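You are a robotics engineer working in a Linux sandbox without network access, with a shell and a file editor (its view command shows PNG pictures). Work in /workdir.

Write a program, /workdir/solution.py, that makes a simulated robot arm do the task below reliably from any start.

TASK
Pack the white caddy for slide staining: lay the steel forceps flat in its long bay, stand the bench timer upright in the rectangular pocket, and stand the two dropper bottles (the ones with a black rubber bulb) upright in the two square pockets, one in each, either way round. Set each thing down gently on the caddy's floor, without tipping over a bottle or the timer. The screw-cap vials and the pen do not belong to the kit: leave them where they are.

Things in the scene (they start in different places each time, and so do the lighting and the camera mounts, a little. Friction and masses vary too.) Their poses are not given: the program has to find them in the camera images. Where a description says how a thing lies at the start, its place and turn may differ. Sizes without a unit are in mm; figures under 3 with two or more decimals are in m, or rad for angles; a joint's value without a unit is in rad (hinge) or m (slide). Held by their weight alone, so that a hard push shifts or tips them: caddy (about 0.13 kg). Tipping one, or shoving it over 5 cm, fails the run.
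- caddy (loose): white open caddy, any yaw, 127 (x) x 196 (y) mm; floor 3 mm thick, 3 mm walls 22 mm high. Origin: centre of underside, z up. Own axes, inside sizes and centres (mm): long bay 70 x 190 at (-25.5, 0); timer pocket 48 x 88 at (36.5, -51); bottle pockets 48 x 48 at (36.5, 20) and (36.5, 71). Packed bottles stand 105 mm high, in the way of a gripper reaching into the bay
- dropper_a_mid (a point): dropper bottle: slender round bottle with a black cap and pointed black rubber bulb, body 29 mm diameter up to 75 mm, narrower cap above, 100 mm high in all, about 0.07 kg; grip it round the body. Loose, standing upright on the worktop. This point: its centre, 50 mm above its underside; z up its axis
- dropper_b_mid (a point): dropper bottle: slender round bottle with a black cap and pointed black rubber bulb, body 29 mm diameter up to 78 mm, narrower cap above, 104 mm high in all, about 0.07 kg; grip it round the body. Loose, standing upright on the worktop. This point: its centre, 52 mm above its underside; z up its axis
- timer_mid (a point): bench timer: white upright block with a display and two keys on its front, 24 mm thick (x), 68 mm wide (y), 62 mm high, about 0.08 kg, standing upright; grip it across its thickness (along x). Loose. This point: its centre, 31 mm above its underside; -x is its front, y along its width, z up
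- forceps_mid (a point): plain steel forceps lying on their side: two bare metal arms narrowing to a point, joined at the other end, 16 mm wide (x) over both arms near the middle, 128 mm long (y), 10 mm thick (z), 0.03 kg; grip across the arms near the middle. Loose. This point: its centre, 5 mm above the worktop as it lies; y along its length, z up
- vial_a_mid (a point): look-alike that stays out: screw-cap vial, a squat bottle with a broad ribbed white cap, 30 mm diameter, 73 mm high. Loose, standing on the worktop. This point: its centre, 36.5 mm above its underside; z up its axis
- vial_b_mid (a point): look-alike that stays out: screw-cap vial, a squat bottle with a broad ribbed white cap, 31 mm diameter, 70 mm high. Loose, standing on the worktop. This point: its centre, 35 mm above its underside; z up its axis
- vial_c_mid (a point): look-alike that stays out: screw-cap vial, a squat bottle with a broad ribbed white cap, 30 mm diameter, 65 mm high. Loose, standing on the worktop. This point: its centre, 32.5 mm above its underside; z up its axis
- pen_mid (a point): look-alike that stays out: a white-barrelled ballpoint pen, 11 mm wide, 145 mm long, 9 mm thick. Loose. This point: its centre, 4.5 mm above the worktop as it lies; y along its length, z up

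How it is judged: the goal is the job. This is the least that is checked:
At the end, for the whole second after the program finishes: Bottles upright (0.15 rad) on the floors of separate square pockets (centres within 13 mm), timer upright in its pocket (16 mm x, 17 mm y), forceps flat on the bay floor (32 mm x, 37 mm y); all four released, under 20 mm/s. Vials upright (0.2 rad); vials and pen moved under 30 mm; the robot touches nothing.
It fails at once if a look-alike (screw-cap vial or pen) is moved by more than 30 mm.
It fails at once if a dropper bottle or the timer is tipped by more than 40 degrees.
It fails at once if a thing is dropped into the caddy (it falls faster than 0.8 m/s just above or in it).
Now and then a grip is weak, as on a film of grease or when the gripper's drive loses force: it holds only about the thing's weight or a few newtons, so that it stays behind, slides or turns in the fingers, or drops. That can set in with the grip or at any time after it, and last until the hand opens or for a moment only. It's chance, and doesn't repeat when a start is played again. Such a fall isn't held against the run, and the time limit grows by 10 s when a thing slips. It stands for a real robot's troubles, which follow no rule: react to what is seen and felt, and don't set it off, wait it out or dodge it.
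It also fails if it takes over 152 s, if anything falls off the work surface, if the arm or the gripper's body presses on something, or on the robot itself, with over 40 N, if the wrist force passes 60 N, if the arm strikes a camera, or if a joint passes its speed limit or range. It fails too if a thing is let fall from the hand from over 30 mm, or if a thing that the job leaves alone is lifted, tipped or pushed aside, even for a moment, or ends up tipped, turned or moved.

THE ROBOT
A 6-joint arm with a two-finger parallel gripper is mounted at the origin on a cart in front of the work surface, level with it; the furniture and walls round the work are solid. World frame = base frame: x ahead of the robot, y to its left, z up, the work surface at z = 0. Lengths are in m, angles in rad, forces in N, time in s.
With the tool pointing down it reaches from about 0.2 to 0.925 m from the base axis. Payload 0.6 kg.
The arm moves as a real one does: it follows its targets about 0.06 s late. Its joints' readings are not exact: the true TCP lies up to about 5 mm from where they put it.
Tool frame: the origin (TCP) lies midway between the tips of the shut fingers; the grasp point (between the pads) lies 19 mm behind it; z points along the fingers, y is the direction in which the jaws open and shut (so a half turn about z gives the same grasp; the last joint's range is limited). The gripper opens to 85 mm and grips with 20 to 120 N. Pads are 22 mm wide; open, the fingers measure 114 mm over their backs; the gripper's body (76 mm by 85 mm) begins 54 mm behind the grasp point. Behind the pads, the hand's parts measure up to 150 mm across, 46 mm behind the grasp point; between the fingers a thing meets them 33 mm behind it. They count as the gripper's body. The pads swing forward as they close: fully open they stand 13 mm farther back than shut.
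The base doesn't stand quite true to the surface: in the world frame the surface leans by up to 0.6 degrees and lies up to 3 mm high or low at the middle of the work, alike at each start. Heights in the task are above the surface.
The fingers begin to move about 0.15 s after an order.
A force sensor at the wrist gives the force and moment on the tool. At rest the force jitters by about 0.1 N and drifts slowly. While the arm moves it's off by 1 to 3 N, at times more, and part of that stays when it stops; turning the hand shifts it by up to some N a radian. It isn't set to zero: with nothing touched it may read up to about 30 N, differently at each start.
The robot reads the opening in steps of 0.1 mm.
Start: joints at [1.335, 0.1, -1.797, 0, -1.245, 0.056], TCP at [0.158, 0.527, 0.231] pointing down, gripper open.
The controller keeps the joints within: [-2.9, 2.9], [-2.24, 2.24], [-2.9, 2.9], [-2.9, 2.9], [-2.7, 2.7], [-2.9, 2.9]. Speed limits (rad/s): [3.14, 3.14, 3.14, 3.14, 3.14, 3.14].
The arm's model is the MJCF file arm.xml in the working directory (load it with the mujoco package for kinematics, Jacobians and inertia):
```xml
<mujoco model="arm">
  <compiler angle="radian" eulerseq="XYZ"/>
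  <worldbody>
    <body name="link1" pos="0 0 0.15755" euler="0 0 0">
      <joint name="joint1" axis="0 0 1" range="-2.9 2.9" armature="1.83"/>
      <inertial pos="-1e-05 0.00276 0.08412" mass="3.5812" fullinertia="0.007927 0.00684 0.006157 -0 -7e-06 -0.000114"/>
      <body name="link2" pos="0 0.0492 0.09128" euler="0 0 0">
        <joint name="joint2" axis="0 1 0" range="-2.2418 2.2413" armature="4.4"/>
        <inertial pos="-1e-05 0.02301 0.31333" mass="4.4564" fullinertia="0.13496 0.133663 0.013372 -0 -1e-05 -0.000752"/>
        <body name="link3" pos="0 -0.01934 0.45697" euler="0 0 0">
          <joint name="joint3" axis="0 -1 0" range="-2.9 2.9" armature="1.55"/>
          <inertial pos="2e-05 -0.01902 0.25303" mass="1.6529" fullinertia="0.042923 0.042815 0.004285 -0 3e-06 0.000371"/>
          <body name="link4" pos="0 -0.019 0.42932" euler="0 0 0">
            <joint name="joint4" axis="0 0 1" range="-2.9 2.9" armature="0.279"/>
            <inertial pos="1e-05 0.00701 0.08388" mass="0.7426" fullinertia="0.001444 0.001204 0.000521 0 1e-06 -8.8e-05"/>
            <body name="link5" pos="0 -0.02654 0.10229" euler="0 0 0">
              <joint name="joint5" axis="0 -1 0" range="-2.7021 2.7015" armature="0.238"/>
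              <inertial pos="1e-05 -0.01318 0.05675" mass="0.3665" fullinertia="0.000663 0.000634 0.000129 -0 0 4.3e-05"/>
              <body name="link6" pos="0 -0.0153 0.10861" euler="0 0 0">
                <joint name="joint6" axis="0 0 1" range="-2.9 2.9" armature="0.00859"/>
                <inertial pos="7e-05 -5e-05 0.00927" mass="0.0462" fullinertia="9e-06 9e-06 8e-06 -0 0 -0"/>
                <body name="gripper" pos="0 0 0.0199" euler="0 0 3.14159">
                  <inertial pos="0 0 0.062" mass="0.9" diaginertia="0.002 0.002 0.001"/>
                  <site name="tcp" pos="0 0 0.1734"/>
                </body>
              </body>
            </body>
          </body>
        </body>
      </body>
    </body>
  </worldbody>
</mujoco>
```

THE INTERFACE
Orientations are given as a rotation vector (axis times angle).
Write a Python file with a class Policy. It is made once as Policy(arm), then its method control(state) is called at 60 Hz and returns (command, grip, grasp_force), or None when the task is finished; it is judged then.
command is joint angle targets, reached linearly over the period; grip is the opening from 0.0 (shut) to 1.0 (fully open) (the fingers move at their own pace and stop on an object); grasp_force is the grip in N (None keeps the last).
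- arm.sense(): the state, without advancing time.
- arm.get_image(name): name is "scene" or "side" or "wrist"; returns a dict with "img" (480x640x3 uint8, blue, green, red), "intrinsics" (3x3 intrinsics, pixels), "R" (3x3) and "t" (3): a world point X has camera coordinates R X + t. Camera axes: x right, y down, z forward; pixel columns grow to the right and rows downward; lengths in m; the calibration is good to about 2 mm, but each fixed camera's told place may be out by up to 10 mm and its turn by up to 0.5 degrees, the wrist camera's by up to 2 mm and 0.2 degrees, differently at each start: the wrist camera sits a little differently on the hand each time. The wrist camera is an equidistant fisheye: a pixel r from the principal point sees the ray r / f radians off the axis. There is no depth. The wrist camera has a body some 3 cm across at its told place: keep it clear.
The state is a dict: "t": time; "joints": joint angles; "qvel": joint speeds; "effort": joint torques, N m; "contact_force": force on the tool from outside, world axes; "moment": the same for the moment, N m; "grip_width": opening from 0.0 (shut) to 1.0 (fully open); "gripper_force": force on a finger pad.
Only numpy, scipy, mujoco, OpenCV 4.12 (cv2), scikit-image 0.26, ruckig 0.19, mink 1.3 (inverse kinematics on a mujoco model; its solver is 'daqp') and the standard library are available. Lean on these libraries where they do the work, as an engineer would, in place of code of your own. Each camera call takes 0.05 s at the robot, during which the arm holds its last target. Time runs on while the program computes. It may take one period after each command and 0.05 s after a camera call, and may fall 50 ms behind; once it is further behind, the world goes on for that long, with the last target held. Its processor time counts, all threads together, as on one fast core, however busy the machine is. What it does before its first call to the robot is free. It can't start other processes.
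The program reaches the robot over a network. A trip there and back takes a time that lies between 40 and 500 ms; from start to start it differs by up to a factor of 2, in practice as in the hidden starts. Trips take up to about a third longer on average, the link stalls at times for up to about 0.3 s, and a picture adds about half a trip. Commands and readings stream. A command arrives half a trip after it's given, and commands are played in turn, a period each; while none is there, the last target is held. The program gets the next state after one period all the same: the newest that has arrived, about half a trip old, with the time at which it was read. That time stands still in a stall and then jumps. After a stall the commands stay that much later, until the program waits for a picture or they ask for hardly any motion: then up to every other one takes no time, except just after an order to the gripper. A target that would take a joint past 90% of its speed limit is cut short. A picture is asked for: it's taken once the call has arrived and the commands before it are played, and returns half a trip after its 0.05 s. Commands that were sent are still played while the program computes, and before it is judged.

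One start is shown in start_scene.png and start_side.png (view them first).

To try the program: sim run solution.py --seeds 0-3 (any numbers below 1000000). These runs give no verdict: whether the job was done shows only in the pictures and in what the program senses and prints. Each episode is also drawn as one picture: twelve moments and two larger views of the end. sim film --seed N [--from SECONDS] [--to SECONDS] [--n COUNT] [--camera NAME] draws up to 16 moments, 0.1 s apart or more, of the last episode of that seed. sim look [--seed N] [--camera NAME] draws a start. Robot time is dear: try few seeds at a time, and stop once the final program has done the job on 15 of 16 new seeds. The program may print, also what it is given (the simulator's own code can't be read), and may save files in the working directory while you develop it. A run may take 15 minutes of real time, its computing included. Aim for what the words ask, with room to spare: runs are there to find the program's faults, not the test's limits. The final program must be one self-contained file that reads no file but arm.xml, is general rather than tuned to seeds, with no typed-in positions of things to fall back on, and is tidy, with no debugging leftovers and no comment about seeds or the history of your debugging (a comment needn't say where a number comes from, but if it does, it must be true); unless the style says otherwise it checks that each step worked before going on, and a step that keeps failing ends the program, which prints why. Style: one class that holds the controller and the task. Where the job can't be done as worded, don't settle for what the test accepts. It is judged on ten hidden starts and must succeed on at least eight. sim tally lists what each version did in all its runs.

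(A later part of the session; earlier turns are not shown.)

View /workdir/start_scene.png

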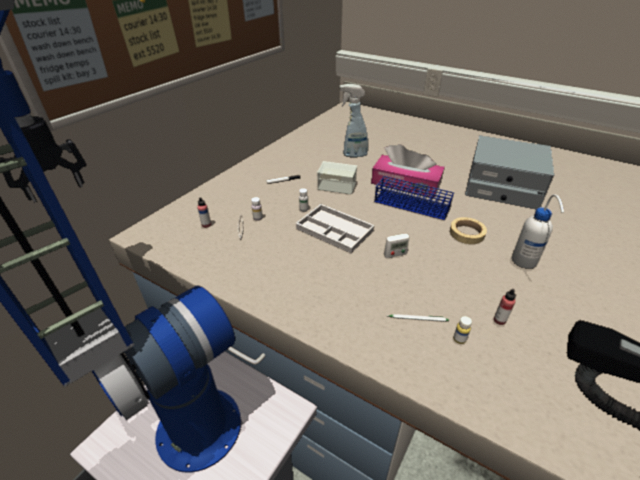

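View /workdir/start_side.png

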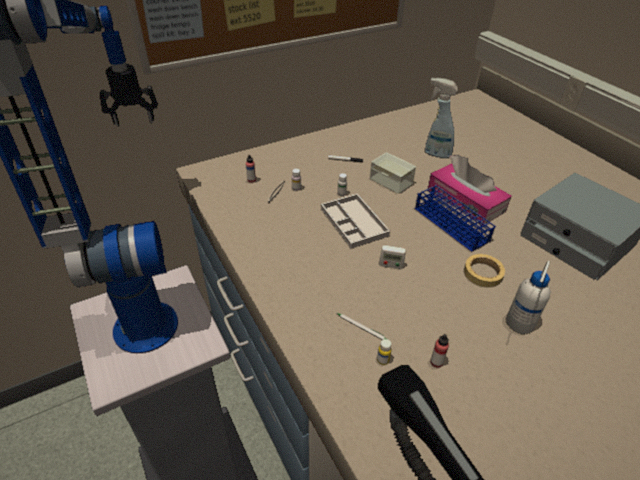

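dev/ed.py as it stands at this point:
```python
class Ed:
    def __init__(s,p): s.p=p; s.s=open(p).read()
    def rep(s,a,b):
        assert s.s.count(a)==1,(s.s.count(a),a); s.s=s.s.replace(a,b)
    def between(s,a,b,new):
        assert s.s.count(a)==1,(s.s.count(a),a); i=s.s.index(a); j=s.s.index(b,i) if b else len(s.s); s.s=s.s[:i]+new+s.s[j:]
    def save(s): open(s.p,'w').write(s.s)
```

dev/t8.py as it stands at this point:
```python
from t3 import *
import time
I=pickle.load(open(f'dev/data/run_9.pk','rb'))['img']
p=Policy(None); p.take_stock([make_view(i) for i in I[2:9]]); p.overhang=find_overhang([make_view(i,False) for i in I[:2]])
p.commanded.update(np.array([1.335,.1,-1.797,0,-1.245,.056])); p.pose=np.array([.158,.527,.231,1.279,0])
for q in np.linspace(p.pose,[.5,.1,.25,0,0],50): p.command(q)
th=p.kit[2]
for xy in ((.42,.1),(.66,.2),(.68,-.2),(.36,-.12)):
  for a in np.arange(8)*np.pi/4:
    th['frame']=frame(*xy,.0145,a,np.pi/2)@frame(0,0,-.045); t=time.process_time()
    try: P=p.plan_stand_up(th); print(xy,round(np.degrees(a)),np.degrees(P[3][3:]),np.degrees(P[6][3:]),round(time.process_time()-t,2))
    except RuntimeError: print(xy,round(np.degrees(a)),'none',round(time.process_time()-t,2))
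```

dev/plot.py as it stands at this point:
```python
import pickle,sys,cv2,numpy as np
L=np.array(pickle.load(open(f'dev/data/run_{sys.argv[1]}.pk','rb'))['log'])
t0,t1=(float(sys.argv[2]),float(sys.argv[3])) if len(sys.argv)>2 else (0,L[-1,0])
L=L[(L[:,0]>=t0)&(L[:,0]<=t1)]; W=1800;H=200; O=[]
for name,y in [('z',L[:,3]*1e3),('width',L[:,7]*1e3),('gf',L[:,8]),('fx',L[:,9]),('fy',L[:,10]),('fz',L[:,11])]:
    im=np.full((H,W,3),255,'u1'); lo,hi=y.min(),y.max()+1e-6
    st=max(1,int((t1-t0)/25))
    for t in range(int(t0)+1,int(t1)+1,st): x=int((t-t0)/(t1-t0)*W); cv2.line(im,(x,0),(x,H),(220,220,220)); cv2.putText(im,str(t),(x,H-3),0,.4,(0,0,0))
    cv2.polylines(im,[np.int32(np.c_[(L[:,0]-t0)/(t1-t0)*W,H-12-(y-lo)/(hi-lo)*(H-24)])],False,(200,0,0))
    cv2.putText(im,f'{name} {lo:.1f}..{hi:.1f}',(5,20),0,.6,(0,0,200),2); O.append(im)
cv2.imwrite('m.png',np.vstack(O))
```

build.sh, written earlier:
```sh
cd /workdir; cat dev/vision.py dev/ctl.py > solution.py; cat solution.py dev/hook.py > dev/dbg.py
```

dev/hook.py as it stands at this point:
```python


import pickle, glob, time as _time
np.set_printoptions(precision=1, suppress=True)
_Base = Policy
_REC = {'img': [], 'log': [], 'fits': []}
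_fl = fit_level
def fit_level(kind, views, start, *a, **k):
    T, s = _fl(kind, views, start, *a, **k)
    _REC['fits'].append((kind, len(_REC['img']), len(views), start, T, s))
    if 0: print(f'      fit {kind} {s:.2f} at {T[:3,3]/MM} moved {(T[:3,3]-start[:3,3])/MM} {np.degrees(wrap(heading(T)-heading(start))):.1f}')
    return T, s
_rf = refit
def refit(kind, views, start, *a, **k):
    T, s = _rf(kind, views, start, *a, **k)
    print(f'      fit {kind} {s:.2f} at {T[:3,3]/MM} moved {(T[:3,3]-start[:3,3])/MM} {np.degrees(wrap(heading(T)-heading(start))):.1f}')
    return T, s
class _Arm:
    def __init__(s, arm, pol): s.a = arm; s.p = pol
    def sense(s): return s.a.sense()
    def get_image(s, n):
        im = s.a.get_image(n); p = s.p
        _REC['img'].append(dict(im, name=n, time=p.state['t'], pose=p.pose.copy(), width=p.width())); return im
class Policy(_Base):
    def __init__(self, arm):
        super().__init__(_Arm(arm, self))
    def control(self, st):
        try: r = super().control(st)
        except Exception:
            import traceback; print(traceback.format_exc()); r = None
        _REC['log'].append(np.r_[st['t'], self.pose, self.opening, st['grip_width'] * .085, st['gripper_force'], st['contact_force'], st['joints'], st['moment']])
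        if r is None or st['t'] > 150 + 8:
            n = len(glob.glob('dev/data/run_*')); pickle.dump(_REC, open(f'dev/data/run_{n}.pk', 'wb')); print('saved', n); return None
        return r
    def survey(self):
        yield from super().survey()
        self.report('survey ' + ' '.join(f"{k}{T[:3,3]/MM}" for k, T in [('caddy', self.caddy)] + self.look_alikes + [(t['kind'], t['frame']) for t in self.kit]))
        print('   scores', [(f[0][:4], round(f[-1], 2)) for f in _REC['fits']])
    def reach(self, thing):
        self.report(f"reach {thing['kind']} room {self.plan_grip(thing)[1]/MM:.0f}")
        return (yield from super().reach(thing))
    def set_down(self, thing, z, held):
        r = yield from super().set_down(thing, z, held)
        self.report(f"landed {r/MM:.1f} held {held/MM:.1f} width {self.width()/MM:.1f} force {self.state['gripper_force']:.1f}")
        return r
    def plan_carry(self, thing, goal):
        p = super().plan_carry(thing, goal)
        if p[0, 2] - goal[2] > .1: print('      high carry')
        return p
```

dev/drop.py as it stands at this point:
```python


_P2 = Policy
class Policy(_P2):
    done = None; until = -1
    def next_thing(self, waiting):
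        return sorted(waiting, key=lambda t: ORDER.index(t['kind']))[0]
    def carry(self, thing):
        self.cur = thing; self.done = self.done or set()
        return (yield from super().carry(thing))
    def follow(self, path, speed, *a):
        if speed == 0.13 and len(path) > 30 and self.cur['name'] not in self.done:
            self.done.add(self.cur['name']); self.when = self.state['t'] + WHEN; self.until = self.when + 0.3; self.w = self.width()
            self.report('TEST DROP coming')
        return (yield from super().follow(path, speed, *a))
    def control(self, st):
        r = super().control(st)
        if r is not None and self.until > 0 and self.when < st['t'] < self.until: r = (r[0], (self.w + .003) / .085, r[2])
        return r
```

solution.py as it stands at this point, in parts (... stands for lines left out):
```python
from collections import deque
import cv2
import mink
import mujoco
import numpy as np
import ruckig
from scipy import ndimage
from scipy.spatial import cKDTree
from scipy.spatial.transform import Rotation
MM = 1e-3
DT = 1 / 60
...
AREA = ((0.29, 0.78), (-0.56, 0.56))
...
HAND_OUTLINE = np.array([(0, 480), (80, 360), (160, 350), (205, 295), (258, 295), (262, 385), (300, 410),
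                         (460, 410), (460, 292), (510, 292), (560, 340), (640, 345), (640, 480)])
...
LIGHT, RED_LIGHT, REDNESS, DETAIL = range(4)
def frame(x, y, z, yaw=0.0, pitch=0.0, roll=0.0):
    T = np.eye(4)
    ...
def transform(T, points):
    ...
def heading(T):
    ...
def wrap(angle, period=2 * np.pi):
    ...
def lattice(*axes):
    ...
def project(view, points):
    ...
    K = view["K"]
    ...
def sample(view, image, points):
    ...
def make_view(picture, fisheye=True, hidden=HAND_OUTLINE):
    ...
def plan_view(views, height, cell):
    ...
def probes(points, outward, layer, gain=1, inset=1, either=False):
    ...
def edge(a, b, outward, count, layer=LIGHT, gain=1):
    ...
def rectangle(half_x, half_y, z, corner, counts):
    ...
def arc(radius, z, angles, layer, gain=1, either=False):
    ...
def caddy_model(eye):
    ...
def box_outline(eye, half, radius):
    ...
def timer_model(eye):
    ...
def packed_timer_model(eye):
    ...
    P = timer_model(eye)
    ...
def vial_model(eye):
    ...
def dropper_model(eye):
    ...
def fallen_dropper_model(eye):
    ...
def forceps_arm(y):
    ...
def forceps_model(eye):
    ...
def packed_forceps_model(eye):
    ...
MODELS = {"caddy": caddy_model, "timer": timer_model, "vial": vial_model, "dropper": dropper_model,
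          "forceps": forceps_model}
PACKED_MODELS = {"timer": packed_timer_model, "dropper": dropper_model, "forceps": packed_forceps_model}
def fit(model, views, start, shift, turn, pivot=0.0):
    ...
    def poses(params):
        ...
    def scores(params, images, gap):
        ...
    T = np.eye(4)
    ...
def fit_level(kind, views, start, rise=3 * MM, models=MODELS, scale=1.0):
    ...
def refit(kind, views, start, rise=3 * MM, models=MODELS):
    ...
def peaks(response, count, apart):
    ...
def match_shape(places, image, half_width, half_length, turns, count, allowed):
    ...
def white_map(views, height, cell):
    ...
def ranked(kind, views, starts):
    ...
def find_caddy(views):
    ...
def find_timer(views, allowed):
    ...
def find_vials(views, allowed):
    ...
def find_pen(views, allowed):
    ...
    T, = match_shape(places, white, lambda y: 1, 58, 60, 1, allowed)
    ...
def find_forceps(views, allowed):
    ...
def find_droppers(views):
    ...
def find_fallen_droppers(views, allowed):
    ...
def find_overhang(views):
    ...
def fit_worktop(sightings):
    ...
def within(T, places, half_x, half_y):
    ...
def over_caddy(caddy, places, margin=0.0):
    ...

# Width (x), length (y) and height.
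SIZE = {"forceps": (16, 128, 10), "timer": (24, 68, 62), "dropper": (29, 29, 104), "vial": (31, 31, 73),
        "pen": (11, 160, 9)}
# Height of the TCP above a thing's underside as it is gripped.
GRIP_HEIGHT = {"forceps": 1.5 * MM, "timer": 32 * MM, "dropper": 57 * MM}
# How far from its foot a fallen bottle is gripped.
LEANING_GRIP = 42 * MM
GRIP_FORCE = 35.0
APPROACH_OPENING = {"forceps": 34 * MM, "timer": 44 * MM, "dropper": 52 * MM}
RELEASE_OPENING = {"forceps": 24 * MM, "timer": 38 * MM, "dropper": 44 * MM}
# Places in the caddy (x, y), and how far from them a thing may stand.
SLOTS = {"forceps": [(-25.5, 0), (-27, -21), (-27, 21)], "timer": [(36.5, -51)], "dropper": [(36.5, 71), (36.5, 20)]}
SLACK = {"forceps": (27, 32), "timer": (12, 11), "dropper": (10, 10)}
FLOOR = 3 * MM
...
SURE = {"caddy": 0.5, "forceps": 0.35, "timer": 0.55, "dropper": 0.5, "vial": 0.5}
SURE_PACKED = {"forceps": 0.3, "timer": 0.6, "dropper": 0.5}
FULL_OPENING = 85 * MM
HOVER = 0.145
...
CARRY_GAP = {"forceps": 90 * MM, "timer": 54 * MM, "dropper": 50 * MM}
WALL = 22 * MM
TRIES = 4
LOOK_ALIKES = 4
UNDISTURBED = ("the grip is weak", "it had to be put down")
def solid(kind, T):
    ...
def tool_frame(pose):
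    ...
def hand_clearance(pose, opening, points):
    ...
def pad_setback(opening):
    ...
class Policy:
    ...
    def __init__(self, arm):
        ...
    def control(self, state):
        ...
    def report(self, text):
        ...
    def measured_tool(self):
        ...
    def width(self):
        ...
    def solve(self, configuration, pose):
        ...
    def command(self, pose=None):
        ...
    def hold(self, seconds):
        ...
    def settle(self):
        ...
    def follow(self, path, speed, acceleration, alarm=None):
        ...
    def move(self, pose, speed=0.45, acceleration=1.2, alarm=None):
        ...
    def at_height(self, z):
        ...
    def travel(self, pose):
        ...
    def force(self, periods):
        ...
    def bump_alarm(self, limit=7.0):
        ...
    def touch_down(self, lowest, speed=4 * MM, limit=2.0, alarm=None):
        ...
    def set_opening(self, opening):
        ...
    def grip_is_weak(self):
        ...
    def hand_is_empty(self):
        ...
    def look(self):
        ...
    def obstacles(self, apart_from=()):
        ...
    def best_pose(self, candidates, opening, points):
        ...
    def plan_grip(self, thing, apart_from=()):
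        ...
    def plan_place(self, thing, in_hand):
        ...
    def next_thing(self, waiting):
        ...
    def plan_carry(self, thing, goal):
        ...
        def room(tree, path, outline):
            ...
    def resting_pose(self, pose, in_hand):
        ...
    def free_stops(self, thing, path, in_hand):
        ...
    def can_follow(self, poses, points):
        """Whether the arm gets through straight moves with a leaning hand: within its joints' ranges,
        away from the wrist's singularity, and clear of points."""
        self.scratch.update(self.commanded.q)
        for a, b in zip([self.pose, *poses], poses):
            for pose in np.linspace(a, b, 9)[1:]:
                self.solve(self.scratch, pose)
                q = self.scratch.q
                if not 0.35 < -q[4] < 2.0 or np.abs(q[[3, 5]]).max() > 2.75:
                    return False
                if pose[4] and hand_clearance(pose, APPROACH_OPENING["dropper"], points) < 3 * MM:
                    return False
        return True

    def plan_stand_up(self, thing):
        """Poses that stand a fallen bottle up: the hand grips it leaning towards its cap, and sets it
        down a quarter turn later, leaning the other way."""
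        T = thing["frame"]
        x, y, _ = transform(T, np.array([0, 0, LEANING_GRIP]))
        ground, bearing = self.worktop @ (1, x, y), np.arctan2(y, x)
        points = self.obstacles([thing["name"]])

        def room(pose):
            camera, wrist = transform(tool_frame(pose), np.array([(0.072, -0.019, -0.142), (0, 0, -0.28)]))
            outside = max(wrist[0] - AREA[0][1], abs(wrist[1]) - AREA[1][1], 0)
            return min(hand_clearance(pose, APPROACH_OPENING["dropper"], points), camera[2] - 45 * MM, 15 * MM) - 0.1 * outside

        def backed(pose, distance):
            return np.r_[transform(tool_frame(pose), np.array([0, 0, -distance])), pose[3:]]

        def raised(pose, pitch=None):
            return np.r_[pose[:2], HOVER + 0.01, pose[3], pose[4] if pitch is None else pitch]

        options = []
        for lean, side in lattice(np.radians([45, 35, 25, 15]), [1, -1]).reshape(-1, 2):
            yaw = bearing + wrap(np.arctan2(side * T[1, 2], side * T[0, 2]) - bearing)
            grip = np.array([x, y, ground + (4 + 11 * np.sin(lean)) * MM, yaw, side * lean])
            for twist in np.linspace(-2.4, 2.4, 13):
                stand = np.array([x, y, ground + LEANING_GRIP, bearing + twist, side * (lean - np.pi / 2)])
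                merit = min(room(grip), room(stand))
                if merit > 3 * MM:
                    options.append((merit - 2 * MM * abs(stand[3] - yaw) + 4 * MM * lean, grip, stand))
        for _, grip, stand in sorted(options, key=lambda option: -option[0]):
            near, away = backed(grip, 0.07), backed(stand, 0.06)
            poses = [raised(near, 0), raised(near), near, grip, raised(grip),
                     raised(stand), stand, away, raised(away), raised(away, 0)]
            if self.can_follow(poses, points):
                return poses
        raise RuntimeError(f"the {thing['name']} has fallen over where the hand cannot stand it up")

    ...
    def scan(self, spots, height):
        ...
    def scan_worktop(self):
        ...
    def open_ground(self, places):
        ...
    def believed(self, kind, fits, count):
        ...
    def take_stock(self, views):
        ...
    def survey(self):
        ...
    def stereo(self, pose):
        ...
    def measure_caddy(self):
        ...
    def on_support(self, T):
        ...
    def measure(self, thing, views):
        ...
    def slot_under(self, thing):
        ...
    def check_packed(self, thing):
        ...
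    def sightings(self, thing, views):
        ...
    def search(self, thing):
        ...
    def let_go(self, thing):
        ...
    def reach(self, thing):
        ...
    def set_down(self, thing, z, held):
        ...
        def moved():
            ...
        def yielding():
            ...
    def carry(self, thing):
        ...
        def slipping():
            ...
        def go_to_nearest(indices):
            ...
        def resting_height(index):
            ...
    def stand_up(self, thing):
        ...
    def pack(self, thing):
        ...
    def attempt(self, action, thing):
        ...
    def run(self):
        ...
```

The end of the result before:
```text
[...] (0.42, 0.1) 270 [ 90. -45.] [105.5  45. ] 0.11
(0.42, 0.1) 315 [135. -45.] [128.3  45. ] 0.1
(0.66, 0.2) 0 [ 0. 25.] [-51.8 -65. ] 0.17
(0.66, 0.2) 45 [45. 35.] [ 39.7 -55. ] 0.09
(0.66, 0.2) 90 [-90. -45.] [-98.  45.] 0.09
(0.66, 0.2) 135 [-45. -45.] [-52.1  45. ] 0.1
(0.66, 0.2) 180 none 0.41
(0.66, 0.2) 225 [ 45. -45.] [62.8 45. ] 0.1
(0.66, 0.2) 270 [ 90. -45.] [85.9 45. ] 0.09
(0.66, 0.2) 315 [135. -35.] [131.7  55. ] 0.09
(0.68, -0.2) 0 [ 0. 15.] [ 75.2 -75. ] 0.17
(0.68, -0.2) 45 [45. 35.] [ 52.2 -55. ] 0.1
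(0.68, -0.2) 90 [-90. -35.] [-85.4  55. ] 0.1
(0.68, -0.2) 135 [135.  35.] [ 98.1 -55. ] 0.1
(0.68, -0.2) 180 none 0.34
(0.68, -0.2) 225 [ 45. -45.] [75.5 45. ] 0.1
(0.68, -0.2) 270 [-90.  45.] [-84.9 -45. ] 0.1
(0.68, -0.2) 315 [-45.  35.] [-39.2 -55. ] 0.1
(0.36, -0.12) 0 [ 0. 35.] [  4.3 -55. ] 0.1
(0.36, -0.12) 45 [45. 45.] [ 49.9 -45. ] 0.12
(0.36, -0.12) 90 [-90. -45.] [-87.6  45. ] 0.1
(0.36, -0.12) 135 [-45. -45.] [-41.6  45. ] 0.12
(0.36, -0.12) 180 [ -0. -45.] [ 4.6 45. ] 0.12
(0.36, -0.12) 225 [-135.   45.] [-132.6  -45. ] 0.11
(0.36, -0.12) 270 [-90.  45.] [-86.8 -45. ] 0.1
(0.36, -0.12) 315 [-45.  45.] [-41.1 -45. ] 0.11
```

```bash
cd /workdir/dev; python - <<'E'
from ed import Ed
e=Ed('ctl.py')
e.rep('LEANING_GRIP = 42','LEANING_GRIP = 50'); e.rep('[45, 35, 25, 15]','[45, 33, 20, 9]'); e.rep('0.35 < -q[4]','0.28 < -q[4]')
e.save()
e=Ed('hook.py')
e.rep('    def plan_carry(','''    def plan_stand_up(self, thing):
        P = super().plan_stand_up(thing); self.report(f"stand up at {P[3][:3]/MM} {np.degrees(P[3][3:])} {np.degrees(P[6][3:])}"); return P
    def plan_carry(''')
e.save()
E
cd ..; sh dev/build.sh; python dev/t8.py | grep " 180 "; (cat dev/dbg.py dev/drop.py; echo "ORDER=['dropper','forceps','timer']; WHEN=0.8") | sed "s/and self.cur\['name'\] not in self.done/and self.cur['name'] not in self.done and self.cur['kind']=='dropper'/" > dev/dbg2.py; sim run dev/dbg2.py --seeds 11
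```

```text
(0.42, 0.1) 180 none 0.57
(0.66, 0.2) 180 none 0.65
(0.68, -0.2) 180 [ -0. -33.] [75.2 57. ] 0.14
(0.36, -0.12) 180 [  0. -45.] [ 4.2 45. ] 0.11
seed 11: ran (138.69 s, 4.86 s of it while the program computed)
  peaks (forces smoothed over 0.04 s; joint_speed as a share of its limit): {'wrist_N': 8.9, 'joint_speed': 0.51}
  printed:
       9.4 s  survey caddy[560.1 -51.7  -0.4] vial[472.7 376.5  -9.7] vial[ 434.8 -370.4    6.7] vial[ 526.6 -349.4    3.9] pen[ 382. -262.    0.] forceps[435.4 315.2  -5.3] timer[ 535.1 -272.6    1.6] dropper[521.8 106.1  -3.5] dropper[466.6 248.   -1.5]
       scores [('cadd', 0.58), ('cadd', 0.7), ('cadd', 0.69), ('cadd', 0.56), ('cadd', 0.57), ('cadd', 0.72), ('time', 0.83), ('time', 0.35), ('time', 0.38), ('vial', 0.81), ('vial', 0.79), ('vial', 0.79), ('vial', 0.19), ('vial', 0.23), ('forc', 0.61), ('forc', 0.32), ('forc', 0.13), ('drop', 0.82), ('drop', 0.85), ('drop', 0.21), ('drop', 0.09)]
          fit caddy 0.84 at [560.7 -50.6  -0.8] moved [ 0.6  1.1 -0.4] -0.0
      14.5 s  reach dropper room 37
          fit dropper 0.89 at [522.5 106.7  -3.8] moved [ 0.7  0.6 -0.3] 0.0
      20.5 s  TEST DROP coming
      23.3 s  dropper 1: it fell from the hand
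          fit caddy 0.83 at [560.8 -50.5  -0.6] moved [0.1 0.1 0.1] -0.0
      30.4 s  stand up at [409.8  93.3  10.1] [-59.4 -45. ] [-55.9  45. ]
      46.4 s  landed -1.0 held 27.6 width 27.6 force 35.1
      49.6 s  reach dropper room 65
          fit dropper 0.88 at [411.3  88.9  -3.1] moved [ 0.7 -3.2 -1.4] 0.0
      64.5 s  landed -1.5 held 27.9 width 27.9 force 35.2
          fit dropper 0.87 at [ 536.6 -126.8    2.4] moved [-0.2 -0.1  0. ] 0.0
      67.9 s  dropper 1: packed
      67.9 s  reach dropper room 52
          fit dropper 0.90 at [468.2 247.7  -1.9] moved [ 1.6 -0.3 -0.4] 0.0
      75.2 s  TEST DROP coming
      78.0 s  dropper 2: it fell from the hand
      82.4 s  reach dropper room 79
          fit dropper 0.90 at [475.2 149.5  -1.4] moved [ 0.8 -0.3 -0.2] 0.0
      96.3 s  landed 0.6 held 27.9 width 27.9 force 35.1
          fit dropper 0.89 at [527.7 -75.8   2.4] moved [-0.6  0.6  0. ] 0.0
      99.5 s  dropper 2: packed
      99.5 s  reach forceps room 10
          fit forceps 0.83 at [435.  316.4  -5. ] moved [-0.4  1.1  0.3] 0.5
     115.5 s  landed 1.1 held 12.6 width 12.6 force 36.1
          fit forceps 0.64 at [582.2 -23.1   2.4] moved [-1.6  2.1  0. ] 1.6
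     119.0 s  forceps: packed
     119.0 s  reach timer room 39
          fit timer 0.72 at [ 537.3 -268.1    2.3] moved [2.1 4.6 0. ] 0.5
     133.7 s  landed 1.1 held 20.2 width 20.2 force 38.6
          fit timer 0.63 at [514.7  -7.2   2.4] moved [-1.5 -0.9  0. ] -0.6
     137.1 s  timer: packed
    saved 10
seed 11 drawn, picture: /workdir/pics/film_18_11.png
1 run
```

```bash
cd /workdir; sim film --seed 11 --from 31 --to 50 --n 16 --camera side; python dev/plot.py 10 30 68
```

View /workdir/pics/film_18_11.png

View /workdir/m.png

```text
picture: /workdir/pics/part_2_11.png
```

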